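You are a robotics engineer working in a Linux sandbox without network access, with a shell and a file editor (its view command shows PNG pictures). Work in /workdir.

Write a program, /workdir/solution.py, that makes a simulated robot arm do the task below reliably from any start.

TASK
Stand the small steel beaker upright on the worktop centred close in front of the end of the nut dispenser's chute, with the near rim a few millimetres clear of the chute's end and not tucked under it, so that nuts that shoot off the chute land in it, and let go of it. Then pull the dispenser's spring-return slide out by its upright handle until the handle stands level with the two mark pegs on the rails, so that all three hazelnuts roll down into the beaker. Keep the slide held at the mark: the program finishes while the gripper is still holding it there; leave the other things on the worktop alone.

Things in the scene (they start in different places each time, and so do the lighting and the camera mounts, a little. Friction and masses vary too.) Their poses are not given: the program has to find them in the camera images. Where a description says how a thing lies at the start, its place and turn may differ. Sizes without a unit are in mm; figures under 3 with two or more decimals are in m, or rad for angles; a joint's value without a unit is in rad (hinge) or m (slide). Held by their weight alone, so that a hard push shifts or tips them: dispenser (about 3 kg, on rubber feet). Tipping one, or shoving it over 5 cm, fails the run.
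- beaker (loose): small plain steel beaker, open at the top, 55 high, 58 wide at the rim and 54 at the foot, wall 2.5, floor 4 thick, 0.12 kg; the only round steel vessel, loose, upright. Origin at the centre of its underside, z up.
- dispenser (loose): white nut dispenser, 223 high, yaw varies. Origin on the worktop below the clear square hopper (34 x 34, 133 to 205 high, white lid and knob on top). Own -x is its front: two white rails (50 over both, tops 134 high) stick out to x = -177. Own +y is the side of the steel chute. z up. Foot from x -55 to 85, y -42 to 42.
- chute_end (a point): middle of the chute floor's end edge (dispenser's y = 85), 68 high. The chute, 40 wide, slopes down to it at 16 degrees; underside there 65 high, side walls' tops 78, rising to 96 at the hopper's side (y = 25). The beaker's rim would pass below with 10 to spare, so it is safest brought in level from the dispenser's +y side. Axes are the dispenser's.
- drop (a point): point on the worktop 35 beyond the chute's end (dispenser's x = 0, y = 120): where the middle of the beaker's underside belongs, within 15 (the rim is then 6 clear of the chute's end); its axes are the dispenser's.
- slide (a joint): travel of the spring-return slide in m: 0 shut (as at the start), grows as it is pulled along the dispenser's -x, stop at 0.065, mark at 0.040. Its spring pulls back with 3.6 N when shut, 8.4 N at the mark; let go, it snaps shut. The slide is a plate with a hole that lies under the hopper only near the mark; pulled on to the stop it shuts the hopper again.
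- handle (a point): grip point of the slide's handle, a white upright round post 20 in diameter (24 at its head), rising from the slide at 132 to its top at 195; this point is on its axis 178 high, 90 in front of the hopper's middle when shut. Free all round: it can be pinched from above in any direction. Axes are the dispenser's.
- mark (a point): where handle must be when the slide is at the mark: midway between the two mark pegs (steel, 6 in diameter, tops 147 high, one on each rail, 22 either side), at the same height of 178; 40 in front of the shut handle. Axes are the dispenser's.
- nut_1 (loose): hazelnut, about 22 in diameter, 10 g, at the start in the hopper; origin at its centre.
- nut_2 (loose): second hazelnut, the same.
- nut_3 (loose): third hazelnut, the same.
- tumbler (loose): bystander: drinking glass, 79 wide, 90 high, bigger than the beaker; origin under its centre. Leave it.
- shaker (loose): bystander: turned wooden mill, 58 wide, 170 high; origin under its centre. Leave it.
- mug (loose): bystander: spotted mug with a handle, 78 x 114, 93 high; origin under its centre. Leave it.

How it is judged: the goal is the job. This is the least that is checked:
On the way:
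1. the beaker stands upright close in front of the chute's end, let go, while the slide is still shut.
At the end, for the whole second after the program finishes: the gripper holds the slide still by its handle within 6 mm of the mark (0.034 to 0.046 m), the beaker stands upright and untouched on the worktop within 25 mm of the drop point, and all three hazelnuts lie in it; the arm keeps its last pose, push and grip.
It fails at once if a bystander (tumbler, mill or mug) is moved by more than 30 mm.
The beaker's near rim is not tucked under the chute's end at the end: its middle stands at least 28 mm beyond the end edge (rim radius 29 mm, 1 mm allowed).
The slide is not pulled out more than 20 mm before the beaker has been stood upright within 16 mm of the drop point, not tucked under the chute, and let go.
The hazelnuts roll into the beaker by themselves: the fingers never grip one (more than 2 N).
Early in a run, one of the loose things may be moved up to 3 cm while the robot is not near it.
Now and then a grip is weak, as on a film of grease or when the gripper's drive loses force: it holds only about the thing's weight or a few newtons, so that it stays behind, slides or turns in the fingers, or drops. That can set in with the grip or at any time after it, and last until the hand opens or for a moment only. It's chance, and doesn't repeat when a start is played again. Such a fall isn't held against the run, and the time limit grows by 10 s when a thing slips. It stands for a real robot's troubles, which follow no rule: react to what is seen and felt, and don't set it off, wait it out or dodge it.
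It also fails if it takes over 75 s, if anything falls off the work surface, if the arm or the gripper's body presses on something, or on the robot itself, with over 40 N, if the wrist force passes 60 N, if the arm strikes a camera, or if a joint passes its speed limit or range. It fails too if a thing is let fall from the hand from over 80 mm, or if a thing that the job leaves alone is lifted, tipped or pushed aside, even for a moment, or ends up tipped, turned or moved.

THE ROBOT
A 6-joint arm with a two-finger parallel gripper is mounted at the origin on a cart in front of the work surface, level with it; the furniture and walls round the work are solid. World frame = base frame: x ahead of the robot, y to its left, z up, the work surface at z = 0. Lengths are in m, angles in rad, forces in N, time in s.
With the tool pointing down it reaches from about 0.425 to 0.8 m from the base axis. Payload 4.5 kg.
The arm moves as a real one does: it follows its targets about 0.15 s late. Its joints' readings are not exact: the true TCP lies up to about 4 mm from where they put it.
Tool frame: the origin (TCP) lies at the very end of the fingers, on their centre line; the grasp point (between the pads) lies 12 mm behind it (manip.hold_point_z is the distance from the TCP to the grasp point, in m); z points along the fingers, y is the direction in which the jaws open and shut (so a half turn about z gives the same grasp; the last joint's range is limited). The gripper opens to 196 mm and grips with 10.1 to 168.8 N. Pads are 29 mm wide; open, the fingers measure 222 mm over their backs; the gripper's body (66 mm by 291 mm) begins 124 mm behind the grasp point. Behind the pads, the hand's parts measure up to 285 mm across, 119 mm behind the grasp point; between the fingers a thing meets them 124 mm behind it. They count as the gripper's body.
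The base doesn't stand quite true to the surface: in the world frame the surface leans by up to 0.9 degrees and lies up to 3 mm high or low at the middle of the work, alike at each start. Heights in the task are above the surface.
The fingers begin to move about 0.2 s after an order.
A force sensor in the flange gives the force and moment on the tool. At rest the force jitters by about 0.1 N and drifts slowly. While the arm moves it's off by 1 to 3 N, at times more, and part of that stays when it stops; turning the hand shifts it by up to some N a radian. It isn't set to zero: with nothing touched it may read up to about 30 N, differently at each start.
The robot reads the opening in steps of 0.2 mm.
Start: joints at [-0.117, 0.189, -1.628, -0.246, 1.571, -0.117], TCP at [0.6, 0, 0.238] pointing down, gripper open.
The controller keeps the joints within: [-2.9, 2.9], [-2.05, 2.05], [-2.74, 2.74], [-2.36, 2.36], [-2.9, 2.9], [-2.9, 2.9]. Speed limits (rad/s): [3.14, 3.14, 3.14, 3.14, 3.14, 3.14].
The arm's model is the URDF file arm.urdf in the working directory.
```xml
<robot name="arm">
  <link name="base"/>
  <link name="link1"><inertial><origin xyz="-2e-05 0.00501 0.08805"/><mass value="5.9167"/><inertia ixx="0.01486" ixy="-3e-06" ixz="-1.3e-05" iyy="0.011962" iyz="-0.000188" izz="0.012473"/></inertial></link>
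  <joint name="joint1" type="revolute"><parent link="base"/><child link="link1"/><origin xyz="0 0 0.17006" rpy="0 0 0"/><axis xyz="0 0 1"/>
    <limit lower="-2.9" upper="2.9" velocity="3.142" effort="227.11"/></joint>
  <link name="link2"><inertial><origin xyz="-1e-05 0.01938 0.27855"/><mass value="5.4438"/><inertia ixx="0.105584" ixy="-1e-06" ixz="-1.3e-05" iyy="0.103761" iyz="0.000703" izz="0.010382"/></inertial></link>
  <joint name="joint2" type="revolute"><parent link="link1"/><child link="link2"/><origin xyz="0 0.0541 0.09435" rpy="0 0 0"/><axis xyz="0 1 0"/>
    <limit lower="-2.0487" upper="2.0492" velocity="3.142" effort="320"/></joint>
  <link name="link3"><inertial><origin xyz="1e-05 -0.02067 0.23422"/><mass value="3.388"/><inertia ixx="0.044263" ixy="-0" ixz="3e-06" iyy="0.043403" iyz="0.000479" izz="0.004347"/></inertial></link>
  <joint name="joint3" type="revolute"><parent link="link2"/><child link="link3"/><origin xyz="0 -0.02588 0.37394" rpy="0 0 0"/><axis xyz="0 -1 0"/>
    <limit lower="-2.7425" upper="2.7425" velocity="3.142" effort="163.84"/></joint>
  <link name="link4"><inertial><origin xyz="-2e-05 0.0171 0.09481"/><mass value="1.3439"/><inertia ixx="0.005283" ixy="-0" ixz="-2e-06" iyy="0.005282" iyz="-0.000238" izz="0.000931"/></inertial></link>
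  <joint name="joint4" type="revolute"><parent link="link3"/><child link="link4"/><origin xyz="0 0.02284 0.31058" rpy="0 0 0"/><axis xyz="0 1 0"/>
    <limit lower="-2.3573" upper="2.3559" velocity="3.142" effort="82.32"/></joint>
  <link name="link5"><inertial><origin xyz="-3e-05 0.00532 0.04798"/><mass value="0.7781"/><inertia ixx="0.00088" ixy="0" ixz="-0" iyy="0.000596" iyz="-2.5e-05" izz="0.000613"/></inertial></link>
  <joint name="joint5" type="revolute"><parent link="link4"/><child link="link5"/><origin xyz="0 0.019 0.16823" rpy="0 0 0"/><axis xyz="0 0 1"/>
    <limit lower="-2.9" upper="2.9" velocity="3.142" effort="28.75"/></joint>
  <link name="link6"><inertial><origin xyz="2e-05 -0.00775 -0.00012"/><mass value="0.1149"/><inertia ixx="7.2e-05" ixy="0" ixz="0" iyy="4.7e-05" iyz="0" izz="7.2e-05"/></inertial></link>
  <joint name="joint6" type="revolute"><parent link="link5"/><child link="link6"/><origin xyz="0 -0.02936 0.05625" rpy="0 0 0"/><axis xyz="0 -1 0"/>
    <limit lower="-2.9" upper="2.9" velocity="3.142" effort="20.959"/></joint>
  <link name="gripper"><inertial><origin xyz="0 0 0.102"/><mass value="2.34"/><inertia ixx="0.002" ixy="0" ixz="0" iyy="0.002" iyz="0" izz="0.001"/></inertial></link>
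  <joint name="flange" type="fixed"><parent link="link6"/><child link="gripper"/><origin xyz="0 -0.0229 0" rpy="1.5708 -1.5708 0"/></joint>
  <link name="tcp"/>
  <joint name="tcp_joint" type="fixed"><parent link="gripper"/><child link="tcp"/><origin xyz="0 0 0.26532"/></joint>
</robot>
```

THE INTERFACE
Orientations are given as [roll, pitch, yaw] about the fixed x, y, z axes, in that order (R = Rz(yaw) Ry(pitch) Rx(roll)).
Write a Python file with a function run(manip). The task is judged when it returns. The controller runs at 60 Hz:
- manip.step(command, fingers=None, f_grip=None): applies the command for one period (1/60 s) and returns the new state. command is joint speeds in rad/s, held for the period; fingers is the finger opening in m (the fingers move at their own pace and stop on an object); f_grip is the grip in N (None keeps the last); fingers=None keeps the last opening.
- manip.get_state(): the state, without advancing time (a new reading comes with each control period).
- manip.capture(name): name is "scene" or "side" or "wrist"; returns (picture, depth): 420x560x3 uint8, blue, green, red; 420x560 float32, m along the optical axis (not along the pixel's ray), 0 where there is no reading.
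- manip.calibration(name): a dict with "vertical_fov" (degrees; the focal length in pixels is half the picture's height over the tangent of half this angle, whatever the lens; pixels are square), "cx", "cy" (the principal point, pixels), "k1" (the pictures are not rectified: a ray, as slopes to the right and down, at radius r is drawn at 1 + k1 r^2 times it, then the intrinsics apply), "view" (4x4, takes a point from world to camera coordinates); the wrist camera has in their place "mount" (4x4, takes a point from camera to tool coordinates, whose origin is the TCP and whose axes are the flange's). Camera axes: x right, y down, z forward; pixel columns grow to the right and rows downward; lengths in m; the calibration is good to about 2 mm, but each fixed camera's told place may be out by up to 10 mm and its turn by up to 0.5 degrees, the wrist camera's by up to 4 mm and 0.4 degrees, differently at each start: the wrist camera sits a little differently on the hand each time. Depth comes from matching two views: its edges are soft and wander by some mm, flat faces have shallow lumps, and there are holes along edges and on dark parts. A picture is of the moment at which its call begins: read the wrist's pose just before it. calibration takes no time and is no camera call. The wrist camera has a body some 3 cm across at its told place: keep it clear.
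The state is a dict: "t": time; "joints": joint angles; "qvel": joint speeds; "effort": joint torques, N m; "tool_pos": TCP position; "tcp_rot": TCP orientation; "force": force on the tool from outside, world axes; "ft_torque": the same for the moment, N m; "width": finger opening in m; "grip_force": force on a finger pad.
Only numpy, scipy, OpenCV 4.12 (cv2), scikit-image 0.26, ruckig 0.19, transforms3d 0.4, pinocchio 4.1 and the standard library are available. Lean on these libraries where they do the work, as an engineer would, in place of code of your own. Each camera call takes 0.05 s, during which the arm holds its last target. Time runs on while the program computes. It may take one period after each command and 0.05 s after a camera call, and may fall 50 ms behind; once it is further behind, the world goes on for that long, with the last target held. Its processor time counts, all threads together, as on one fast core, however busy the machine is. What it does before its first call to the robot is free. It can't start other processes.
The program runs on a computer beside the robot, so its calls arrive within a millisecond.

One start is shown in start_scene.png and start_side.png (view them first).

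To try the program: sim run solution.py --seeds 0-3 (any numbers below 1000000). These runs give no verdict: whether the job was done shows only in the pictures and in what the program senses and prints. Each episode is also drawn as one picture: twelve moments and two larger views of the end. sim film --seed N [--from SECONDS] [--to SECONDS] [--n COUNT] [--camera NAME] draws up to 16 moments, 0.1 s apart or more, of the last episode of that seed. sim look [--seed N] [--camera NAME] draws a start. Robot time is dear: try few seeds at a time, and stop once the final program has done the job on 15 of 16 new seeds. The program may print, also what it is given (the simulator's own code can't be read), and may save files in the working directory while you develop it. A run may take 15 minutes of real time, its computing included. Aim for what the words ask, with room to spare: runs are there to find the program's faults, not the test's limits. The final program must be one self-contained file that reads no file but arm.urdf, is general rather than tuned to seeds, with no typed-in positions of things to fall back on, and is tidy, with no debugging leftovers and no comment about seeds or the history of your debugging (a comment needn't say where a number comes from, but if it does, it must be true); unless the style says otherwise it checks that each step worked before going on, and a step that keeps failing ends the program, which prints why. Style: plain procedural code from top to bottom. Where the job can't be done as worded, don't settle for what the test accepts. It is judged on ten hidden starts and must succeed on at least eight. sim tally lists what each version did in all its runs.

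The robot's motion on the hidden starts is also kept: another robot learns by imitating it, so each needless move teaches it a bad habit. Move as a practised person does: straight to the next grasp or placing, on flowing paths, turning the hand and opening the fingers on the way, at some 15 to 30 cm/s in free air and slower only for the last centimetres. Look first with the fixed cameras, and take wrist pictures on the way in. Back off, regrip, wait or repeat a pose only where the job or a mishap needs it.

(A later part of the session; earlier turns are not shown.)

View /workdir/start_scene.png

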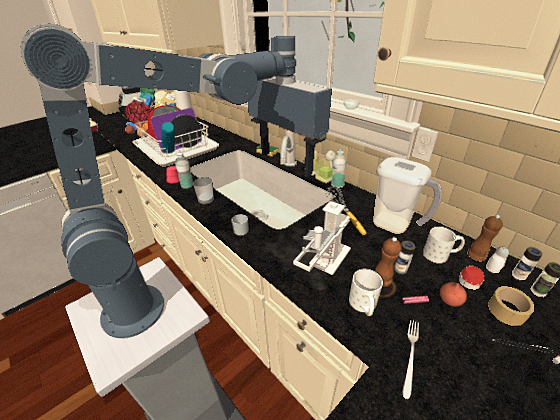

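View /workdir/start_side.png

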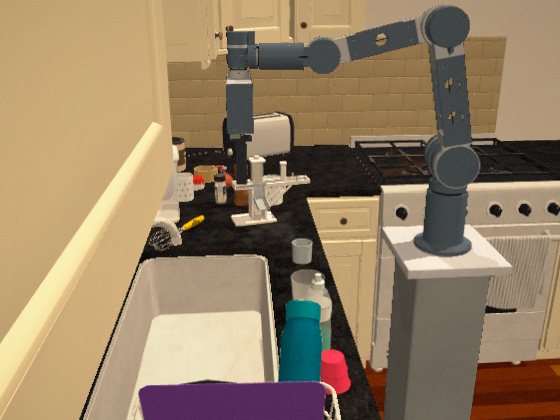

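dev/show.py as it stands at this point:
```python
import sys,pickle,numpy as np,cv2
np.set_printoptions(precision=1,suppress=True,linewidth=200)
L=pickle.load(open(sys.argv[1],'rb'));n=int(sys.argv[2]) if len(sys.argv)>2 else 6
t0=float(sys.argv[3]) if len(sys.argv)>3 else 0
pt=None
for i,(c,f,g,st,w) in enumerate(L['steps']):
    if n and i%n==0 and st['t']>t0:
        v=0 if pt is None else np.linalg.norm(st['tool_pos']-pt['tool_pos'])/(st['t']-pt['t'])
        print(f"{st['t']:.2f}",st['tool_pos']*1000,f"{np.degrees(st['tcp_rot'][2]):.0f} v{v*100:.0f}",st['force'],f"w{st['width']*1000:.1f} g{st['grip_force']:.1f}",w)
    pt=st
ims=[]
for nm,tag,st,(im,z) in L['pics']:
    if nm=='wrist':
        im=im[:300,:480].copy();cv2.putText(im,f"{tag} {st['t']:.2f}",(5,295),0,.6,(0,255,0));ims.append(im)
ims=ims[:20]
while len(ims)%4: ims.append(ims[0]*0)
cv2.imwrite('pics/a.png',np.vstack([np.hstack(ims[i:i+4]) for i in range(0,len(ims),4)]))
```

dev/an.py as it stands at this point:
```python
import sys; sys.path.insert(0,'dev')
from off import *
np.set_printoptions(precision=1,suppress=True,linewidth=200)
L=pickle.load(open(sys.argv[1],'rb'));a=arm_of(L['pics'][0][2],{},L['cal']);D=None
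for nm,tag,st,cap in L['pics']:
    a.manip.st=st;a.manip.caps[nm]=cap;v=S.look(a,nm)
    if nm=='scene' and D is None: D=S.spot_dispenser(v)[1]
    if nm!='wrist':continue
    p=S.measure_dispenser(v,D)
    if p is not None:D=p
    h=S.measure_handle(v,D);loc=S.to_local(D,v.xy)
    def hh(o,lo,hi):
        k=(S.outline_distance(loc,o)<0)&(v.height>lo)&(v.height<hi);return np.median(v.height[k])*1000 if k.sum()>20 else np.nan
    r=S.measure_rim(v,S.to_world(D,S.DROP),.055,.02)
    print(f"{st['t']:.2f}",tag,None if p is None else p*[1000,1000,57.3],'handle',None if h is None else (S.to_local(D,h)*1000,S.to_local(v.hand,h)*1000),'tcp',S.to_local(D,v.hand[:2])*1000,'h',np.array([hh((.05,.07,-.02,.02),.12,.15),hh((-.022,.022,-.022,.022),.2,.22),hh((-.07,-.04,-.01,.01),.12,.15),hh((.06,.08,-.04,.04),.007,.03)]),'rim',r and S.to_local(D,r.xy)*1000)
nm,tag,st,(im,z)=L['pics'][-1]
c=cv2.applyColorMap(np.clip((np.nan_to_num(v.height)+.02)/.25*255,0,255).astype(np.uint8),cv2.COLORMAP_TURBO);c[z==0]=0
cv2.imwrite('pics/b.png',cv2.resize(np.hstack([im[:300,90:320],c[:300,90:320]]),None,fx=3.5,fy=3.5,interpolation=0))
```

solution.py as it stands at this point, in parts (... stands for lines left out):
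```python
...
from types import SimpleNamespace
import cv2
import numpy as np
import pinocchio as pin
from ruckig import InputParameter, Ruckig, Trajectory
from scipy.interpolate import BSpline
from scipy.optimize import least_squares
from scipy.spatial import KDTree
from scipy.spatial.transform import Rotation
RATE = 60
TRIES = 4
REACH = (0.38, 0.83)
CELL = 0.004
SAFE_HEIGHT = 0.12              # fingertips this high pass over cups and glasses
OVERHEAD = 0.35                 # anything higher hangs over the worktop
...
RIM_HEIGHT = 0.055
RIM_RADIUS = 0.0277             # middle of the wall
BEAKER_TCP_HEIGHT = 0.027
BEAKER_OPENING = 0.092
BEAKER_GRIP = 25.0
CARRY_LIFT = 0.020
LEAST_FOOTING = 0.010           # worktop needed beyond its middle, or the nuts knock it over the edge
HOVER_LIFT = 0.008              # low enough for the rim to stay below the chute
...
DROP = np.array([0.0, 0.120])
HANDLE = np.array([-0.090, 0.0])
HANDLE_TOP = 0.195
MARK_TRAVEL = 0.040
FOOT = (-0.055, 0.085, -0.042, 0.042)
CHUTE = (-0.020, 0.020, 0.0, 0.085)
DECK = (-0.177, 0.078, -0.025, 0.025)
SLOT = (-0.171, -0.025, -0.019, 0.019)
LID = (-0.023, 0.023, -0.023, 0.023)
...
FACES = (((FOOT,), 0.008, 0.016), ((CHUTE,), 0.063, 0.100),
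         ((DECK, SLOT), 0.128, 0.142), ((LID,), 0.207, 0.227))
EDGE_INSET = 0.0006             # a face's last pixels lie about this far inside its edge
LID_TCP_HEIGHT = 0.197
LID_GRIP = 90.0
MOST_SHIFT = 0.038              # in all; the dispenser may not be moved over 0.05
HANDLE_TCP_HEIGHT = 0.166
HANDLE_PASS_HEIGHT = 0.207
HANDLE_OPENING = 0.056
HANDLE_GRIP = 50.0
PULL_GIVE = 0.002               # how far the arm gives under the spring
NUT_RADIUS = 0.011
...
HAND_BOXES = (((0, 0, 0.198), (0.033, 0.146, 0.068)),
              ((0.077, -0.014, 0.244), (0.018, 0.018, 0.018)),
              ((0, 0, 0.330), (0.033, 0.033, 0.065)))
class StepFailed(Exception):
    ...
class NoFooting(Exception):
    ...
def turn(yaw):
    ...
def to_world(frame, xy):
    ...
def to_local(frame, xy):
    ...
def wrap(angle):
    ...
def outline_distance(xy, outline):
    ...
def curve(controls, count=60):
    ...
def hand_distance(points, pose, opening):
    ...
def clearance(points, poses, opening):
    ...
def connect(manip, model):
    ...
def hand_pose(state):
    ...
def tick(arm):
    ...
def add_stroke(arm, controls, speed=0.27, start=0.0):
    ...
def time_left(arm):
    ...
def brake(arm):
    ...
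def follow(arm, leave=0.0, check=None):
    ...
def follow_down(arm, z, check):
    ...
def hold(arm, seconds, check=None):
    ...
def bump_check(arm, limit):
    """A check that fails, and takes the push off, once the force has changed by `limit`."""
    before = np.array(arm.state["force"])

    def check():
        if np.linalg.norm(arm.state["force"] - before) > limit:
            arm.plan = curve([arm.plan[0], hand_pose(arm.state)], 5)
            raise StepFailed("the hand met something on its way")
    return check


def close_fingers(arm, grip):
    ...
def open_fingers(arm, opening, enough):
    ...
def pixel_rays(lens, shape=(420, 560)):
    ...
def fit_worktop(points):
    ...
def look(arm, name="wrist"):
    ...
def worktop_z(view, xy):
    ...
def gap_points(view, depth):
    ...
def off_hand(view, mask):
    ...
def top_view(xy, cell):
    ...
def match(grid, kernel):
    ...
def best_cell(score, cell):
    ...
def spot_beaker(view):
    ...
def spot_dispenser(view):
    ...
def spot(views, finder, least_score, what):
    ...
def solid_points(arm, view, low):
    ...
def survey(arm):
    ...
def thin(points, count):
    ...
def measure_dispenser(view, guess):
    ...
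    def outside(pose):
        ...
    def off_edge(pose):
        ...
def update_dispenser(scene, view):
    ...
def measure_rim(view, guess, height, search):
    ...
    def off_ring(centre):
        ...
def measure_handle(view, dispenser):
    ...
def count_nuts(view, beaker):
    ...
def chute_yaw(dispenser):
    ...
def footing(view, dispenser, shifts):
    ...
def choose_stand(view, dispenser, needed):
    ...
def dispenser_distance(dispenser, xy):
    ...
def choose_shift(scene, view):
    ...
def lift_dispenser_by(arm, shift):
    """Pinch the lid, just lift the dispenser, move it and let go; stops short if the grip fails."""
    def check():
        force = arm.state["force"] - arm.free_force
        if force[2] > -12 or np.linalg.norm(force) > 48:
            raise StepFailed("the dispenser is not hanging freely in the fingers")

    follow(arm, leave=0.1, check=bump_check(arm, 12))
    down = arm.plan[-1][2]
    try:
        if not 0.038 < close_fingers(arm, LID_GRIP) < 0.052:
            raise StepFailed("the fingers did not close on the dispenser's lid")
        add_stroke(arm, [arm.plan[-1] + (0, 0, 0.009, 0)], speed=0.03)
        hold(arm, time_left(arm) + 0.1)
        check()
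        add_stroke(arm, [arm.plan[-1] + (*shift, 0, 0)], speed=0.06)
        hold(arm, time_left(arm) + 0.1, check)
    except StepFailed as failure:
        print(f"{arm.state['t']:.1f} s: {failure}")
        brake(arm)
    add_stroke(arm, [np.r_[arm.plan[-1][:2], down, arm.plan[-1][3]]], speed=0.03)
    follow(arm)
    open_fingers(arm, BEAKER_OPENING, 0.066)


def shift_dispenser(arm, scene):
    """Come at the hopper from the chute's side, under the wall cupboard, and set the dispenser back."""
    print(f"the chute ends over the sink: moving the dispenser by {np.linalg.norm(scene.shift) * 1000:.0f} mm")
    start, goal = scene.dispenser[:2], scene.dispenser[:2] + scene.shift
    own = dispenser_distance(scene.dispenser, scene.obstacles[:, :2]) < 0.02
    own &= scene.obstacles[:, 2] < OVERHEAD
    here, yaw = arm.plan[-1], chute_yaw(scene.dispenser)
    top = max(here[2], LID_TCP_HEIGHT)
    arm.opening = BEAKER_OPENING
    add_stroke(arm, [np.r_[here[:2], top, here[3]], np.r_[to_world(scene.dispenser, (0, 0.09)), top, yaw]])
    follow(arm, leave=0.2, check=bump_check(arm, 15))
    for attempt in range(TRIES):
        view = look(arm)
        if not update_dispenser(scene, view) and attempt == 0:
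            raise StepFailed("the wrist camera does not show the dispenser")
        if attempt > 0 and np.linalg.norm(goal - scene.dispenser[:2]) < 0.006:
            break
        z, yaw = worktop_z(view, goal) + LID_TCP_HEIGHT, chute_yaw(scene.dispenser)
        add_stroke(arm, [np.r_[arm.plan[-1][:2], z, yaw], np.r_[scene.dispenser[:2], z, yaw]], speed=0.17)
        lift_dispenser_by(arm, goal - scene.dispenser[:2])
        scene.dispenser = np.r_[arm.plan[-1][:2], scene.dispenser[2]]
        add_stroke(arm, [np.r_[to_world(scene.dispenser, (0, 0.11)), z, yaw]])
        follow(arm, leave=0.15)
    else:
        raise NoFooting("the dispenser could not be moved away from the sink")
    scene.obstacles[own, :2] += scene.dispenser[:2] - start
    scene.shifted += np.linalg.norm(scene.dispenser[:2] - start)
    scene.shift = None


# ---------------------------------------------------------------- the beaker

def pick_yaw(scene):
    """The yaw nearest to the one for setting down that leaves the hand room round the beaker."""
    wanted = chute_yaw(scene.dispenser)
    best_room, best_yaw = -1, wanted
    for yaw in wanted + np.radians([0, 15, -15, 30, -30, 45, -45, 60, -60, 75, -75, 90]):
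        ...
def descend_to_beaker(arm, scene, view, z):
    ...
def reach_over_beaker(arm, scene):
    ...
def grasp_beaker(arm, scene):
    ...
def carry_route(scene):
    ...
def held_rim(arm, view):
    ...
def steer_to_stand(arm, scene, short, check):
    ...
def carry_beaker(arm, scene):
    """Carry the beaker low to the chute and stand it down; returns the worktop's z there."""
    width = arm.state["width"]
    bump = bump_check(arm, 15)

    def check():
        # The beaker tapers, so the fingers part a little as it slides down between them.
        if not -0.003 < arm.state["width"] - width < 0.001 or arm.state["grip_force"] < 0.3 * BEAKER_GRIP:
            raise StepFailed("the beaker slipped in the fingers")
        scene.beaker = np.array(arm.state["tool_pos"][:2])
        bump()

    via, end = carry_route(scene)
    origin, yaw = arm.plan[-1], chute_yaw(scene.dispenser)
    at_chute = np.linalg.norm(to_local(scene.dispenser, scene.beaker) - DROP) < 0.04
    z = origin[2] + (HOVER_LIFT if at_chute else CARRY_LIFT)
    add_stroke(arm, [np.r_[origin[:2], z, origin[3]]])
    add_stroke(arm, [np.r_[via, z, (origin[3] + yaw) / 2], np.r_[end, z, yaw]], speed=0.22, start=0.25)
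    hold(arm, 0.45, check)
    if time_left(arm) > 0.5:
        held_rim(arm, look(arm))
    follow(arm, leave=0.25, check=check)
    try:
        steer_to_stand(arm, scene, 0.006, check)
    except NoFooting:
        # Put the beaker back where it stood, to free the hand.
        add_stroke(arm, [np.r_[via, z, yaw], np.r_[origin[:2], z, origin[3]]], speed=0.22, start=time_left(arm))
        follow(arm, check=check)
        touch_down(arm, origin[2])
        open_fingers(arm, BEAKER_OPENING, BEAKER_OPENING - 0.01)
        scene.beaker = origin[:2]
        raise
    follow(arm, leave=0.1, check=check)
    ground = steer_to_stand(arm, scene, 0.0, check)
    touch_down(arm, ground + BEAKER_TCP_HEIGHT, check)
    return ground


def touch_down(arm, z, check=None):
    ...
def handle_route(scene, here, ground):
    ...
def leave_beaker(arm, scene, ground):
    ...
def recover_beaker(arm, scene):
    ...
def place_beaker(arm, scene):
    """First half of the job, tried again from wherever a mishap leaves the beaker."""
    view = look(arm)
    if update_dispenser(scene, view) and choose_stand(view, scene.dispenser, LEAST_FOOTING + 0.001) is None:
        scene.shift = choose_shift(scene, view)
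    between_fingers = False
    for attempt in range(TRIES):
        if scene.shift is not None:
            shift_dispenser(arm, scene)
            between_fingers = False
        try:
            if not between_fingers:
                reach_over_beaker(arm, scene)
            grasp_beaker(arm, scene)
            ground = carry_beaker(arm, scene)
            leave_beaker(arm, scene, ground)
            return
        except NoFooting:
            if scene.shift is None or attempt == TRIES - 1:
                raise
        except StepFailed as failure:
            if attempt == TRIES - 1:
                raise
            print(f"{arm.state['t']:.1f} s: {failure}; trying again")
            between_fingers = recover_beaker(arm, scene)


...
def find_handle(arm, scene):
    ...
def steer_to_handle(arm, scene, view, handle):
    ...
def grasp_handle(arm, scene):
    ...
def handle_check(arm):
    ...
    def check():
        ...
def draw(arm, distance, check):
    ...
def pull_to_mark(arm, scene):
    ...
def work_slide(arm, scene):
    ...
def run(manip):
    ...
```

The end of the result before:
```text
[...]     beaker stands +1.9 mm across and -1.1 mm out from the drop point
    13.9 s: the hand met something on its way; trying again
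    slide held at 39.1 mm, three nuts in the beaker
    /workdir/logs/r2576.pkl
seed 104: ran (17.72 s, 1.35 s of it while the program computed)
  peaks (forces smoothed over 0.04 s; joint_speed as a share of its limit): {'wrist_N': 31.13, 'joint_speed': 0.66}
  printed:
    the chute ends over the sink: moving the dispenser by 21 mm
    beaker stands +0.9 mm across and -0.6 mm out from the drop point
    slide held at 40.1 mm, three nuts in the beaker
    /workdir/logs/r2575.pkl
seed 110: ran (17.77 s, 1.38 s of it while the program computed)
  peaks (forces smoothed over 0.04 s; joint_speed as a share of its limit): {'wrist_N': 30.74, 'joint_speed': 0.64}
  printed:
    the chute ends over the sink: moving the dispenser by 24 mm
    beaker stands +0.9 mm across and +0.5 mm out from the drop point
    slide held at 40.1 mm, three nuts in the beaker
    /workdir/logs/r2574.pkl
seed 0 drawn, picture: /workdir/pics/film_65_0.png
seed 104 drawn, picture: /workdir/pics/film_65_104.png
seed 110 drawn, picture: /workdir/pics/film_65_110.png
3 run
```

```bash
cd /workdir; python dev/show.py logs/r2576.pkl 6 | awk '$1<9||($1>12.3&&$1<15.6)'; python dev/an.py logs/r2576.pkl; python dev/clear.py logs/r2576.pkl logs/r2575.pkl logs/r2574.pkl
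```

View /workdir/pics/a.png

```text
1.75 [599.6   0.1 237.7] -0 v0 [ 3.   4.2 -7.3] w196.6 g0.0 follow/shift_dispenser
1.85 [599.6   0.1 237.6] -0 v0 [ 2.9  4.6 -7.1] w196.6 g0.0 follow/shift_dispenser
1.95 [599.4  -0.2 237.6] -1 v1 [ 3.8  5.3 -7.6] w195.6 g0.0 follow/shift_dispenser
2.05 [598.1  -2.2 237.8] -4 v3 [ 4.5  4.9 -7.2] w179.5 g0.0 follow/shift_dispenser
2.15 [595.4  -6.4 237.8] -10 v6 [ 3.2  5.9 -7.8] w157.9 g0.0 follow/shift_dispenser
2.25 [591.3 -12.7 237.8] -20 v8 [ 5.3  4.1 -6. ] w135.8 g0.0 follow/shift_dispenser
2.35 [586.5 -20.2 237.8] -31 v9 [ 6.1  3.  -7.8] w113.6 g0.0 follow/shift_dispenser
2.45 [581.5 -28.1 237.8] -43 v9 [ 6.4  3.4 -7.7] w95.7 g0.0 follow/shift_dispenser
2.55 [576.5 -35.9 237.8] -55 v9 [ 7.3  0.5 -7.3] w92.4 g0.0 follow/shift_dispenser
2.70 [570.6 -45.1 237.9] -68 v5 [ 7.2 -0.7 -8.4] w92.1 g0.0 follow/lift_dispenser_by
2.80 [568.6 -48.2 237.8] -73 v3 [ 8.7 -1.7 -7.8] w91.9 g0.0 follow/lift_dispenser_by
2.90 [567.6 -50.3 235.8] -76 v4 [ 8.7 -2.2 -6.4] w91.9 g0.0 follow/lift_dispenser_by
3.00 [568.  -52.9 229.2] -77 v10 [ 7.  -2.5 -5. ] w91.9 g0.0 follow/lift_dispenser_by
3.10 [569.2 -59.8 217.7] -78 v15 [ 8.3  0.6 -6.8] w91.9 g0.0 follow/lift_dispenser_by
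3.20 [571.8 -71.6 207.7] -78 v16 [ 6.9 -1.7 -8. ] w91.9 g0.0 follow/lift_dispenser_by
3.30 [575.  -86.4 200.6] -78 v17 [ 7.6 -2.  -8.8] w91.9 g0.0 follow/lift_dispenser_by
3.40 [ 578.9 -102.4  196.8] -78 v17 [ 6.8 -2.4 -6.9] w91.9 g0.0 follow/lift_dispenser_by
3.50 [ 582.9 -117.9  195.2] -78 v15 [ 8.8 -2.2 -8.3] w91.9 g0.0 follow/lift_dispenser_by
3.60 [ 585.9 -129.1  194.9] -78 v9 [ 7.3 -3.6 -8.6] w91.9 g0.0 close_fingers/lift_dispenser_by
3.70 [ 587.1 -134.   194.8] -78 v3 [ 7.8 -2.6 -7.1] w91.9 g0.0 close_fingers/lift_dispenser_by
3.80 [ 587.3 -135.3  194.7] -78 v1 [ 7.7 -2.2 -7.3] w81.5 g0.0 close_fingers/lift_dispenser_by
3.90 [ 587.4 -135.5  194.6] -78 v0 [ 7.7 -2.3 -7.5] w60.8 g0.0 close_fingers/lift_dispenser_by
4.00 [ 587.9 -135.2  194.9] -78 v0 [13.1 -0.4 -9. ] w47.3 g89.9 close_fingers/lift_dispenser_by
4.10 [ 587.8 -135.2  194.9] -78 v0 [13.2 -1.  -8.8] w47.3 g89.9 hold/lift_dispenser_by
4.20 [ 587.8 -135.2  194.9] -78 v0 [ 13.9  -1.2 -12.2] w47.3 g89.9 hold/lift_dispenser_by
4.30 [ 587.1 -134.9  195. ] -78 v1 [ 15.4  -3.4 -22.5] w47.3 g89.9 hold/lift_dispenser_by
4.40 [ 585.3 -134.3  194.9] -78 v2 [ 10.4  -3.4 -31. ] w47.3 g89.9 hold/lift_dispenser_by
4.50 [ 583.8 -134.2  195.7] -78 v2 [  7.7  -2.8 -36.6] w47.3 g89.9 hold/lift_dispenser_by
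4.60 [ 583.9 -134.5  197.4] -78 v3 [  7.3  -1.1 -38.2] w47.3 g89.9 hold/lift_dispenser_by
4.70 [ 585.2 -135.1  200. ] -78 v3 [  8.1  -2.3 -36.2] w47.3 g89.9 hold/lift_dispenser_by
4.80 [ 585.3 -137.2  201.7] -78 v3 [  7.9  -0.8 -37.8] w47.3 g89.9 hold/lift_dispenser_by
4.90 [ 584.5 -141.6  203. ] -78 v5 [  8.7  -1.  -36.6] w47.3 g89.9 hold/lift_dispenser_by
5.00 [ 582.6 -147.2  203.5] -78 v6 [  8.6  -3.  -36.7] w47.3 g89.9 hold/lift_dispenser_by
5.10 [ 580.3 -152.9  203.5] -78 v6 [  6.9  -2.  -37.7] w47.3 g89.9 hold/lift_dispenser_by
5.20 [ 577.9 -158.2  203.3] -78 v6 [  7.3  -2.9 -37.9] w47.3 g89.9 hold/lift_dispenser_by
5.30 [ 576.2 -162.6  203.4] -78 v4 [  8.   -3.7 -37.7] w47.3 g89.9 hold/lift_dispenser_by
5.40 [ 575.7 -164.2  203.6] -78 v1 [  7.6  -2.6 -37.3] w47.3 g89.9 follow/lift_dispenser_by
5.50 [ 575.6 -164.3  203.4] -78 v1 [  7.4  -2.2 -37. ] w47.3 g89.9 follow/lift_dispenser_by
5.60 [ 575.7 -164.2  202.7] -78 v1 [  7.1  -2.  -35.8] w47.3 g89.9 follow/lift_dispenser_by
5.70 [ 575.9 -164.3  200.7] -78 v3 [  8.1  -2.9 -35.9] w47.3 g89.9 follow/lift_dispenser_by
5.80 [ 575.6 -164.2  197.3] -78 v3 [  7.9  -2.3 -37.3] w47.3 g89.9 follow/lift_dispenser_by
5.90 [ 575.5 -164.   195.3] -78 v1 [  6.9  -0.8 -31.8] w47.3 g89.9 open_fingers/lift_dispenser_by
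6.00 [ 575.8 -164.2  195.3] -78 v0 [  6.1  -1.5 -30.5] w47.3 g90.0 open_fingers/lift_dispenser_by
6.10 [ 579.2 -165.6  199.1] -78 v3 [ 8.7 -1.6 -5. ] w61.1 g0.0 open_fingers/lift_dispenser_by
6.20 [ 579.  -165.5  198.9] -78 v1 [ 8.  -2.1 -7. ] w82.2 g0.0 follow/shift_dispenser
6.30 [ 577.8 -165.   197.6] -78 v3 [ 7.5 -3.5 -6.8] w90.8 g0.0 follow/shift_dispenser
6.40 [ 575.7 -160.9  195.8] -78 v7 [ 7.9 -4.4 -7.6] w91.9 g0.0 follow/shift_dispenser
6.50 [ 572.7 -150.1  194.8] -78 v14 [ 6.7 -4.9 -8. ] w91.9 g0.0 follow/shift_dispenser
6.60 [ 569.  -132.1  194.7] -78 v21 [ 7.6 -5.  -7.6] w91.9 g0.0 follow/shift_dispenser
6.70 [ 564.3 -109.3  194.7] -78 v24 [10.1 -2.7 -6. ] w91.9 g0.0 follow/shift_dispenser
6.80 [559.6 -87.1 194.8] -78 v21 [ 7.1 -1.7 -7.7] w91.9 g0.0 follow/shift_dispenser
6.95 [554.9 -65.7 194.8] -78 v9 [ 7.  -1.6 -6.5] w91.9 g0.0 follow/follow_down
7.05 [553.3 -59.3 194.6] -78 v6 [ 8.  -3.1 -6.5] w91.9 g0.0 follow/follow_down
7.15 [551.2 -53.4 194.5] -78 v8 [ 8.7 -3.5 -6.1] w91.9 g0.0 follow/follow_down
7.25 [547.  -43.  194.4] -78 v14 [ 8.1 -4.2 -8.5] w91.9 g0.0 follow/follow_down
7.35 [540.  -26.  194.4] -78 v21 [ 9.8 -4.  -6. ] w91.9 g0.0 follow/follow_down
7.45 [531.   -3.9 194.5] -78 v25 [ 7.7 -1.6 -7.2] w91.9 g0.0 follow/follow_down
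7.55 [521.   20.4 194.6] -78 v27 [ 9.2 -2.1 -7.3] w91.9 g0.0 follow/follow_down
7.65 [510.8  45.2 194.4] -78 v27 [ 6.7 -3.4 -6.9] w91.9 g0.0 follow/follow_down
7.75 [501.1  69.2 191.5] -78 v25 [ 6.4 -1.5 -4.9] w91.9 g0.0 follow/follow_down
7.90 [489.9  95.2 178.3] -79 v15 [ 7.  -0.2 -5.7] w91.9 g0.0 follow/follow_down
8.00 [486.5 104.1 166.4] -79 v17 [ 6.7 -1.  -4.9] w91.9 g0.0 follow/follow_down
8.10 [483.4 106.9 148.4] -79 v19 [ 7.8 -0.9 -5.8] w91.9 g0.0 follow/follow_down
8.25 [481.  105.6 119.1] -79 v20 [ 8.4 -3.3 -8.9] w91.9 g0.0 follow/grasp_beaker
8.35 [480.4 105.2 104.6] -79 v14 [ 6.8 -3.8 -4.7] w91.9 g0.0 follow/grasp_beaker
8.45 [480.8 105.2  86.6] -79 v21 [ 6.5 -2.3 -4.4] w91.9 g0.0 follow/grasp_beaker
8.55 [480.5 105.1  63. ] -79 v24 [ 8.1 -3.  -7.6] w91.9 g0.0 follow/grasp_beaker
8.65 [479.7 105.1  41.4] -79 v19 [  7.8  -4.8 -10.4] w91.9 g0.0 close_fingers/grasp_beaker
8.75 [479.  105.   28.9] -79 v8 [ 8.6 -1.8 -9. ] w91.9 g0.0 close_fingers/grasp_beaker
8.85 [479.2 105.   24.9] -79 v2 [ 7.4 -1.9 -7.8] w91.1 g0.0 close_fingers/grasp_beaker
8.95 [479.6 104.7  24. ] -79 v1 [ 6.9 -2.5 -6.8] w75.0 g0.0 close_fingers/grasp_beaker
12.32 [545.1 -47.9  97.7] -73 v9 [ 9.2 -0.9 -9.8] w91.9 g0.0 follow/grasp_handle
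12.42 [540.2 -48.9 112.1] -71 v20 [ 6.3  0.8 -9.4] w91.9 g0.0 follow/grasp_handle
12.52 [534.7 -51.1 133.9] -66 v24 [ 7.5  1.5 -8.3] w81.5 g0.0 follow/grasp_handle
12.62 [527.6 -54.5 156.2] -61 v23 [ 6.8  1.4 -5.6] w61.9 g0.0 follow/grasp_handle
12.72 [519.2 -60.3 176.1] -54 v22 [ 6.2  0.5 -7.2] w56.7 g0.0 follow/grasp_handle
12.82 [510.2 -69.4 191.5] -45 v19 [ 5.8  1.6 -6.5] w56.1 g0.0 follow/grasp_handle
12.92 [501.3 -81.6 200.7] -36 v17 [ 5.7  2.3 -6.9] w56.1 g0.0 follow/grasp_handle
13.02 [493.4 -96.3 204.5] -26 v17 [ 5.8  1.5 -7.6] w56.1 g0.0 follow/grasp_handle
13.12 [ 487.1 -113.   205.1] -17 v18 [ 2.3  5.7 -6.4] w56.1 g0.0 follow/grasp_handle
13.27 [ 482.4 -139.9  205.3] -4 v16 [ 1.3  3.  -7.4] w56.1 g0.0 follow/grasp_handle
13.37 [ 482.  -153.1  205.3] 1 v14 [ 2.   5.8 -8.1] w56.1 g0.0 follow/grasp_handle
13.47 [ 483.  -166.8  205.3] 6 v13 [ 0.3  4.3 -6.3] w56.1 g0.0 follow/grasp_handle
13.57 [ 484.1 -176.6  204.9] 10 v8 [ 0.4  3.7 -6.9] w56.1 g0.0 follow/grasp_handle
13.67 [ 485.3 -181.2  202.5] 11 v5 [ 1.3  4.5 -5.1] w56.1 g0.0 follow/grasp_handle
13.77 [ 485.9 -182.6  194.4] 12 v10 [ 0.4  4.2 -5. ] w56.1 g0.0 follow/grasp_handle
13.87 [ 485.7 -182.8  183. ] 12 v12 [-0.4  4.6 -6.7] w56.1 g0.0 follow/grasp_handle
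14.07 [ 485.3 -182.7  168.2] 12 v2 [ 0.7  4.9 -8.8] w56.1 g0.0 follow/work_slide
14.17 [ 485.2 -182.6  170.3] 12 v5 [ 0.7  5.1 -7.6] w56.1 g0.0 follow/work_slide
14.27 [ 485.6 -182.9  177.4] 12 v8 [ 0.4  3.4 -8.7] w56.1 g0.0 follow/work_slide
14.37 [ 485.9 -183.   187.4] 12 v11 [ 0.3  4.5 -7.7] w56.1 g0.0 follow/work_slide
14.47 [ 486.2 -183.2  197.6] 12 v9 [ 1.4  4.4 -5.7] w56.1 g0.0 follow/work_slide
14.62 [ 486.1 -183.1  204.3] 12 v2 [ 0.9  4.1 -7.2] w56.1 g0.0 follow/grasp_handle
14.72 [ 485.8 -183.   204.8] 12 v0 [ 0.7  4.8 -8.3] w56.1 g0.0 follow/grasp_handle
14.82 [ 485.7 -183.5  203.7] 12 v3 [ 0.4  4.6 -5.4] w56.1 g0.0 follow/grasp_handle
14.92 [ 485.7 -183.9  196.8] 12 v10 [ 0.8  3.5 -6.8] w56.1 g0.0 follow/grasp_handle
15.02 [ 485.4 -183.8  185.7] 12 v12 [ 0.2  3.4 -7.8] w56.1 g0.0 follow/grasp_handle
15.17 [ 484.9 -183.6  171.4] 12 v6 [-0.3  5.2 -7.5] w56.1 g0.0 close_fingers/grasp_handle
15.27 [ 485.3 -183.9  167. ] 12 v3 [ 0.8  4.4 -7.6] w56.1 g0.0 close_fingers/grasp_handle
15.37 [ 485.7 -184.   165.3] 12 v1 [ 0.7  4.3 -7.6] w53.5 g0.0 close_fingers/grasp_handle
15.47 [ 485.9 -184.1  164.9] 12 v0 [ 0.6  4.2 -7.2] w35.5 g0.0 close_fingers/grasp_handle
15.57 [ 485.9 -184.   164.7] 12 v0 [-2.7  7.  -1.8] w21.5 g48.0 close_fingers/grasp_handle
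1.53 place_beaker [ 586.  -139.1   12.5] handle None tcp [ 43.5 132.9] h [138.6 213.9 133.4  12.4] rim None
2.62 shift_dispenser [ 586.8 -135.5   12.1] handle (array([-89.5,   2.9]), array([  61.9, -118.4])) tcp [ 6.8 95.6] h [138.6 213.8 132.6  12.7] rim None
6.83 shift_dispenser [ 574.5 -162.7   11.3] handle (array([-90.3,  -0.1]), array([ 82.3, -91.5])) tcp [ 0.1 83.5] h [138.6 213.8 132.7  12.3] rim None
7.78 reach_over_beaker [ 575.  -164.6   12. ] handle None tcp [-25.  251.8] h [ nan  nan  nan 12.3] rim None
8.18 grasp_beaker None handle None tcp [-34.9 284.3] h [nan nan nan nan] rim None
9.57 carry_beaker None handle None tcp [-38.1 281.7] h [nan nan nan nan] rim None
10.15 steer_to_stand [ 573.1 -163.5   11.2] handle None tcp [-47.3 192.1] h [ nan  nan  nan 12.3] rim None
10.77 steer_to_stand [ 573.  -163.3   11.2] handle None tcp [-11.4 130.9] h [138.6   nan 132.5  12.3] rim [-12.9 129.3]
12.12 leave_beaker [ 573.  -162.9   11.4] handle (array([-90.3,  -0.3]), array([116.5, -93.9])) tcp [ -0.2 119.2] h [138.6 213.8 132.5  12.2] rim [  1.9 118.9]
13.18 grasp_handle [ 572.7 -166.3   11.8] handle (array([-89.7,   1. ]), array([ 11.6, -57.4])) tcp [-78.3  58.5] h [138.6 213.8 132.5  12.6] rim [  1.5 119.9]
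13.87 find_handle [ 573.2 -167.    12. ] handle (array([-89.9,  -0.1]), array([-1. , -2.9])) tcp [-88.9   2.8] h [138.7 213.8 132.6  12.9] rim [  1.5 119. ]
13.95 work_slide [ 573.2 -166.9   12.1] handle (array([-89.9,   0. ]), array([-0.8, -2.9])) tcp [-89.1   2.9] h [138.8 213.8 132.7  13. ] rim [  2.1 118.7]
14.52 grasp_handle [ 573.  -166.7   12.1] handle (array([-89.2,   1.4]), array([-1. , -0.7])) tcp [-88.3   2.1] h [138.7 213.8 132.4  13. ] rim [  1.5 118.6]
15.03 find_handle [ 573.2 -166.9   12. ] handle (array([-89.4,  -0.1]), array([ 0.1, -1.9])) tcp [-89.5   1.8] h [138.7 213.8 132.5  12.9] rim [  1.3 118.7]
16.73 find_handle [ 572.6 -167.4   11.6] handle (array([-129.4,    0.9]), array([-0.4, -0.8])) tcp [-129.1    1.6] h [  nan 213.9 132.6  13.4] rim [  1.3 120.5]
16.98 find_handle [ 572.5 -167.4   11.7] handle (array([-129.1,    0.4]), array([-0.1, -1.4])) tcp [-129.     1.8] h [  nan 213.8 132.5  13.5] rim [  1.7 120.5]
logs/r2576.pkl {'lid': '0@3.8', 'deck': '33@14.1', 'peg': '32@14.1', 'chute': '19@11.4', 'handle': '13@14.9', 'over': '52@13.1', 'rest': '141@6.1'}
logs/r2575.pkl {'lid': '0@3.8', 'deck': '39@14.4', 'peg': '36@14.4', 'chute': '22@11.9', 'handle': '12@13.8', 'over': '41@5.2', 'rest': '98@11.9'}
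logs/r2574.pkl {'lid': '0@3.6', 'deck': '34@14.2', 'peg': '33@14.2', 'chute': '22@11.6', 'handle': '12@13.4', 'over': '50@5.6', 'rest': '109@5.5'}
```

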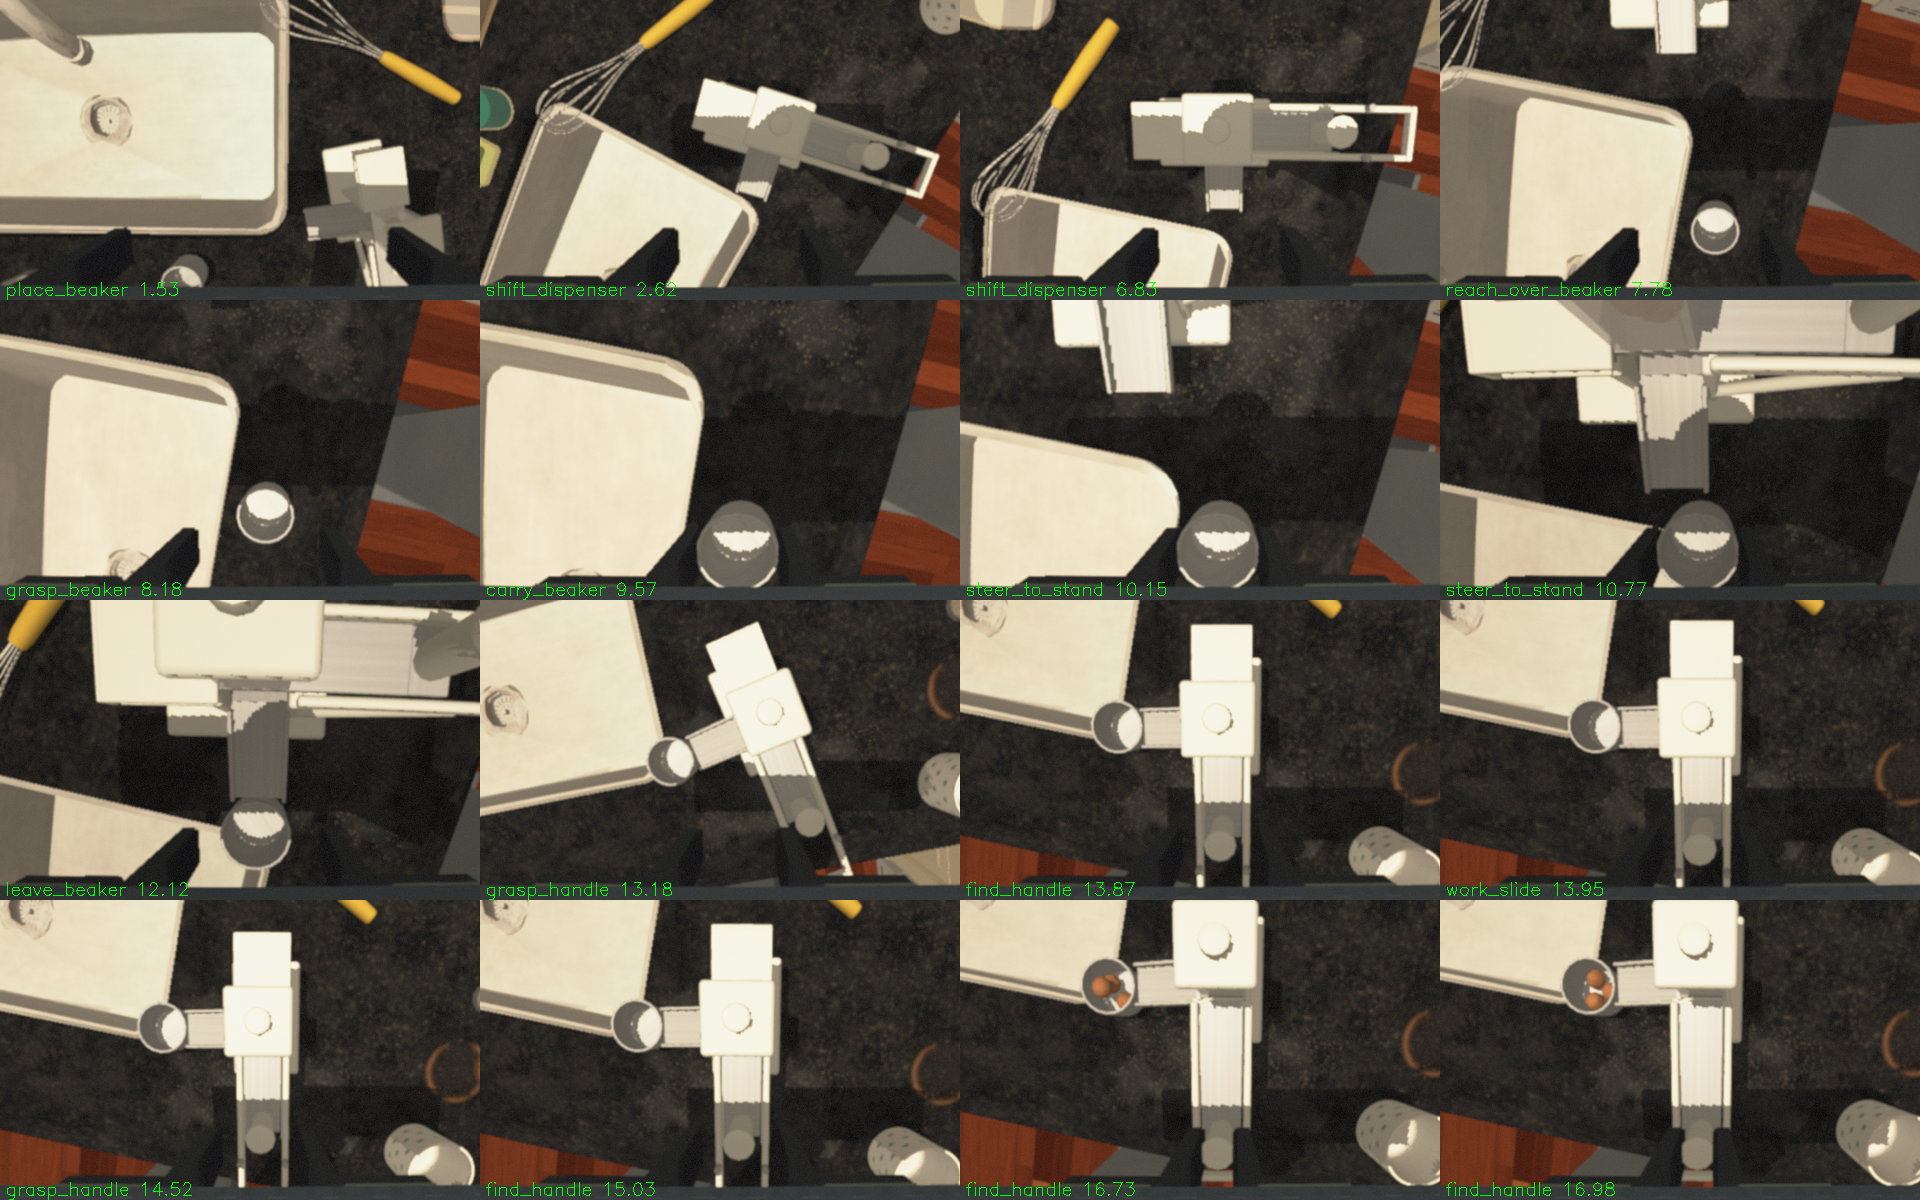

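```bash
cd /workdir; python - <<'E'
s=open('solution.py').read()
def rep(a,b):
    global s
    assert s.count(a)==1,a
    s=s.replace(a,b)
rep('''    """A check that fails, and takes the push off, once the force has changed by `limit`."""
    before = np.array(arm.state["force"])

    def check():
        if np.linalg.norm(arm.state["force"] - before) > limit:
''','''    """A check that fails, and takes the push off, if the force jumps by `limit`.

    The sensor's zero shifts as the hand turns, so slow changes are followed.
    """
    zero = np.array(arm.state["force"])

    def check():
        jump = arm.state["force"] - zero
        zero[:] += jump / (0.35 * RATE)
        if np.linalg.norm(jump) > limit:
''')
rep("    down = arm.plan[-1][2]\n","    down = arm.plan[-1][2] - 0.003\n")
a=s.index("    start, goal = scene.dispenser[:2]");b=s.index("# ---------------------------------------------------------------- the beaker")
s=s[:a]+'''    own = dispenser_distance(scene.dispenser, scene.obstacles[:, :2]) < 0.02
    own &= scene.obstacles[:, 2] < OVERHEAD
    here, yaw = arm.plan[-1], chute_yaw(scene.dispenser)
    top = max(here[2], LID_TCP_HEIGHT)
    arm.opening = BEAKER_OPENING
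    add_stroke(arm, [np.r_[here[:2], top, here[3]], np.r_[to_world(scene.dispenser, (0, 0.09)), top, yaw]])
    follow(arm, leave=0.2, check=bump_check(arm, 15))
    view = look(arm)
    if not update_dispenser(scene, view):
        raise StepFailed("the wrist camera does not show the dispenser")
    start, goal = scene.dispenser[:2], scene.dispenser[:2] + scene.shift
    z = worktop_z(view, start) + LID_TCP_HEIGHT
    for _ in range(TRIES):
        yaw = chute_yaw(scene.dispenser)
        add_stroke(arm, [np.r_[arm.plan[-1][:2], z, yaw], np.r_[scene.dispenser[:2], z, yaw]], speed=0.17)
        lift_dispenser_by(arm, goal - scene.dispenser[:2])
        scene.dispenser = np.r_[arm.plan[-1][:2], scene.dispenser[2]]
        add_stroke(arm, [np.r_[to_world(scene.dispenser, (0, 0.11)), z, yaw]])
        follow(arm, leave=0.25)
        update_dispenser(scene, look(arm))
        if np.linalg.norm(goal - scene.dispenser[:2]) < 0.006:
            break
        follow(arm)
    else:
        raise StepFailed("the dispenser could not be moved away from the sink")
    scene.obstacles[own, :2] += scene.dispenser[:2] - start
    scene.shifted += np.linalg.norm(scene.dispenser[:2] - start)
    scene.shift = None


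'''+s[b:]
rep('''        except NoFooting:
            if scene.shift is None or attempt == TRIES - 1:
                raise
''','''        except NoFooting:
            if scene.shift is None or attempt == TRIES - 1:
                raise
            print(f"{arm.state['t']:.1f} s: no footing at the chute; the beaker has been put back")
''')
open('solution.py','w').write(s)
open('dev/late.py','w').write(s.replace("if update_dispenser(scene, view) and choose_stand","if False and choose_stand")+open('dev/wrap.txt').read())
E
sim run dev/late.py --seeds 104 | tee /tmp/o.txt; f=$(grep -o "/workdir/logs/r.*pkl" /tmp/o.txt); python dev/show.py $f 15 4.5 | head -60; python dev/clear.py $f
```

```text
seed 104: ran (24.85 s, 0.87 s of it while the program computed)
  peaks (forces smoothed over 0.04 s; joint_speed as a share of its limit): {'wrist_N': 30.82, 'joint_speed': 0.61}
  printed:
    8.0 s: no footing at the chute; the beaker has been put back
    the chute ends over the sink: moving the dispenser by 19 mm
    beaker stands +0.2 mm across and +0.4 mm out from the drop point
    slide held at 40.5 mm, three nuts in the beaker
    /workdir/logs/r2680.pkl
seed 104 drawn, picture: /workdir/pics/film_66_104.png
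1 run
4.55 [518.7  96.4  44.2] -111 v22 [-2.2 -3.9  2.4] w57.2 g25.0 follow/carry_beaker
4.80 [569.3  75.5  44.1] -112 v22 [-1.5 -4.   4.9] w57.2 g25.0 follow/carry_beaker
5.10 [621.1  41.6  44.2] -113 v14 [ 0.  -5.6  2.9] w57.2 g25.0 follow/carry_beaker
5.35 [637.2  27.5  43.9] -114 v3 [-1.2 -5.1  2.7] w57.2 g25.0 follow/carry_beaker
5.60 [633.3  30.1  42.9] -114 v9 [ 1.2 -5.4  1.5] w57.2 g25.0 follow/carry_beaker
5.85 [600.4  56.1  43.1] -114 v21 [ 0.4 -2.7  2.5] w57.2 g25.0 follow/carry_beaker
6.10 [553.   82.7  43.2] -113 v22 [-0.5 -4.7  1.6] w57.2 g25.0 follow/carry_beaker
6.35 [501.4 100.9  43.3] -112 v22 [ 0.6 -5.1  2.2] w57.2 g25.0 follow/carry_beaker
6.60 [451.1 110.6  43.3] -111 v16 [-2.7 -5.2  4.2] w57.2 g25.0 follow/carry_beaker
6.85 [432.8 112.7  43.4] -110 v1 [-1.7 -4.3  2.9] w57.2 g25.0 touch_down/carry_beaker
7.10 [432.2 112.9  39.2] -110 v3 [-2.  -5.   3.4] w57.2 g25.0 touch_down/carry_beaker
7.35 [431.8 112.9  31.3] -110 v3 [-1.3 -4.6  2.8] w57.2 g25.0 touch_down/carry_beaker
7.60 [432.2 113.   24.2] -110 v3 [-6.1 -5.4 23.4] w57.2 g24.7 open_fingers/carry_beaker
7.85 [431.5 112.9  24. ] -110 v1 [-1.5 -3.9  3.1] w64.9 g0.0 open_fingers/carry_beaker
8.10 [431.2 112.9  24.6] -110 v1 [-1.7 -4.7  3. ] w91.6 g0.0 follow/shift_dispenser
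8.35 [432.1 112.5  44.2] -110 v16 [-2.8 -3.1  0.7] w91.9 g0.0 follow/shift_dispenser
8.60 [446.6 102.1  99.3] -110 v26 [-2.4 -5.   4.5] w91.9 g0.0 follow/shift_dispenser
8.85 [480.8  74.8 149.5] -111 v28 [-3.4 -5.2  3.6] w91.9 g0.0 follow/shift_dispenser
9.10 [527.4  37.2 179.5] -111 v27 [-1.4 -4.8  3.8] w91.9 g0.0 follow/shift_dispenser
9.35 [578.5  -4.  193.9] -112 v27 [-2.  -2.8  4.1] w91.9 g0.0 follow/shift_dispenser
9.65 [630.4 -46.4 198.7] -113 v12 [ 0.6 -5.3  3.2] w91.9 g0.0 follow/lift_dispenser_by
9.90 [639.4 -62.6 197.4] -113 v9 [-0.5 -3.2  5.3] w91.9 g0.0 follow/lift_dispenser_by
10.15 [626.6 -97.3 195.5] -113 v17 [-2.  -3.9  5. ] w91.9 g0.0 follow/lift_dispenser_by
10.40 [ 612.3 -132.2  195.7] -113 v10 [-0.5 -5.8  3.7] w91.9 g0.0 close_fingers/lift_dispenser_by
10.65 [ 608.9 -140.   195.7] -113 v0 [-0.7 -3.8  3.1] w78.2 g0.0 close_fingers/lift_dispenser_by
10.90 [ 608.7 -140.1  195.6] -113 v0 [-5.8 -2.   6.5] w47.3 g89.9 hold/lift_dispenser_by
11.15 [ 607.4 -139.8  195.7] -113 v2 [  1.5  -4.9 -15. ] w47.3 g89.9 hold/lift_dispenser_by
11.40 [ 605.7 -139.2  199.2] -113 v4 [ -2.4  -3.2 -27.4] w47.3 g89.9 hold/lift_dispenser_by
11.65 [ 607.8 -142.6  203.7] -113 v4 [ -2.1  -2.1 -26.5] w47.3 g89.9 hold/lift_dispenser_by
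11.90 [ 607.5 -156.3  205.4] -113 v5 [ -1.6  -5.6 -26. ] w47.3 g89.9 hold/lift_dispenser_by
12.15 [ 607.1 -159.3  204.5] -113 v1 [ -1.5  -3.7 -26.4] w47.3 g89.9 follow/lift_dispenser_by
12.40 [ 607.4 -159.3  199. ] -113 v4 [ -1.8  -4.9 -25. ] w47.3 g89.9 follow/lift_dispenser_by
12.65 [ 608.5 -159.6  195.9] -113 v0 [-12.2   0.2  -1.5] w47.3 g89.9 open_fingers/lift_dispenser_by
12.90 [ 611.  -160.6  198.1] -113 v0 [-1.  -3.9  4. ] w75.0 g0.0 follow/shift_dispenser
13.15 [ 610.3 -154.9  194.2] -113 v8 [-3.  -6.6  3. ] w91.9 g0.0 follow/shift_dispenser
13.40 [ 626.8 -115.4  194.3] -113 v24 [-1.5 -5.2  3. ] w91.9 g0.0 follow/shift_dispenser
13.70 [646.6 -67.7 195.5] -113 v10 [-0.3 -4.   3.9] w91.9 g0.0 follow/follow_down
13.95 [634.7 -46.2 194.8] -113 v16 [ 0.3 -4.8  2.4] w91.9 g0.0 follow/follow_down
14.20 [589.2  -9.7 195.3] -113 v26 [-1.  -3.3  2.9] w91.9 g0.0 follow/follow_down
14.45 [536.2  31.8 195.5] -113 v27 [ 1.2 -3.7  3.4] w91.9 g0.0 follow/follow_down
14.70 [483.5  73.3 195.5] -113 v27 [-3.5 -3.3  5.1] w91.9 g0.0 follow/follow_down
15.00 [440.  106.9 171.2] -113 v14 [-3.8 -2.6  5.4] w91.9 g0.0 follow/follow_down
15.30 [433.7 112.5 116.9] -113 v17 [-1.3 -4.8  0. ] w91.9 g0.0 follow/grasp_beaker
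15.55 [434.5 112.7  71.5] -113 v24 [-0.2 -5.2  5.7] w91.9 g0.0 follow/grasp_beaker
15.80 [432.8 112.5  28.2] -113 v6 [-2.2 -5.1  1.4] w91.9 g0.0 close_fingers/grasp_beaker
16.05 [433.3 112.5  24.4] -113 v0 [-0.9 -5.9  5.4] w57.5 g29.4 close_fingers/grasp_beaker
16.30 [433.  112.4  24.4] -113 v2 [-1.8 -4.4  2.7] w57.5 g25.0 hold/carry_beaker
16.55 [432.5 112.   38.3] -113 v6 [-2.3 -3.7  2.9] w57.5 g25.0 hold/carry_beaker
16.85 [449.9  92.6  44. ] -113 v17 [-2.2 -2.3  3.9] w57.5 g25.0 follow/carry_beaker
17.10 [488.2  57.4  44.2] -113 v22 [-2.4 -3.3  3.4] w57.5 g25.0 follow/carry_beaker
17.35 [534.3  27.8  44.2] -113 v22 [-0.9 -3.6  2.7] w57.5 g25.0 follow/carry_beaker
17.65 [593.4   4.2  44.3] -114 v16 [ 1.4 -4.8  0.7] w57.5 g25.0 follow/carry_beaker
17.90 [621.   -6.2  43.1] -114 v12 [-1.6 -3.   3.8] w57.5 g25.0 follow/carry_beaker
18.15 [646.1 -31.2  36.2] -114 v14 [-3.  -4.8  2.3] w57.5 g25.0 follow/carry_beaker
18.45 [656.6 -45.2  30.8] -113 v3 [-1.7 -4.6  2.9] w57.5 g25.0 touch_down/carry_beaker
18.70 [656.5 -47.9  24.7] -113 v2 [-1.9 -3.9 13.6] w57.5 g24.9 leave_beaker/place_beaker
18.95 [655.8 -47.8  24.4] -113 v1 [-1.5 -4.4  3. ] w65.0 g0.0 open_fingers/leave_beaker
19.20 [654.8 -47.7  26.7] -113 v4 [-0.9 -4.5  2.1] w91.6 g0.0 hold/leave_beaker
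19.45 [653.  -47.4  60.9] -111 v22 [-0.8 -5.5  1.6] w91.9 g0.0 hold/leave_beaker
19.75 [641.8 -45.  122.6] -103 v23 [-1.5 -4.5  3.6] w89.5 g0.0 follow/grasp_handle
/workdir/logs/r2680.pkl {'lid': '0@10.7', 'deck': '37@21.2', 'peg': '35@21.2', 'chute': '23@18.8', 'handle': '12@20.7', 'over': '42@12.0', 'rest': '105@18.8'}
```

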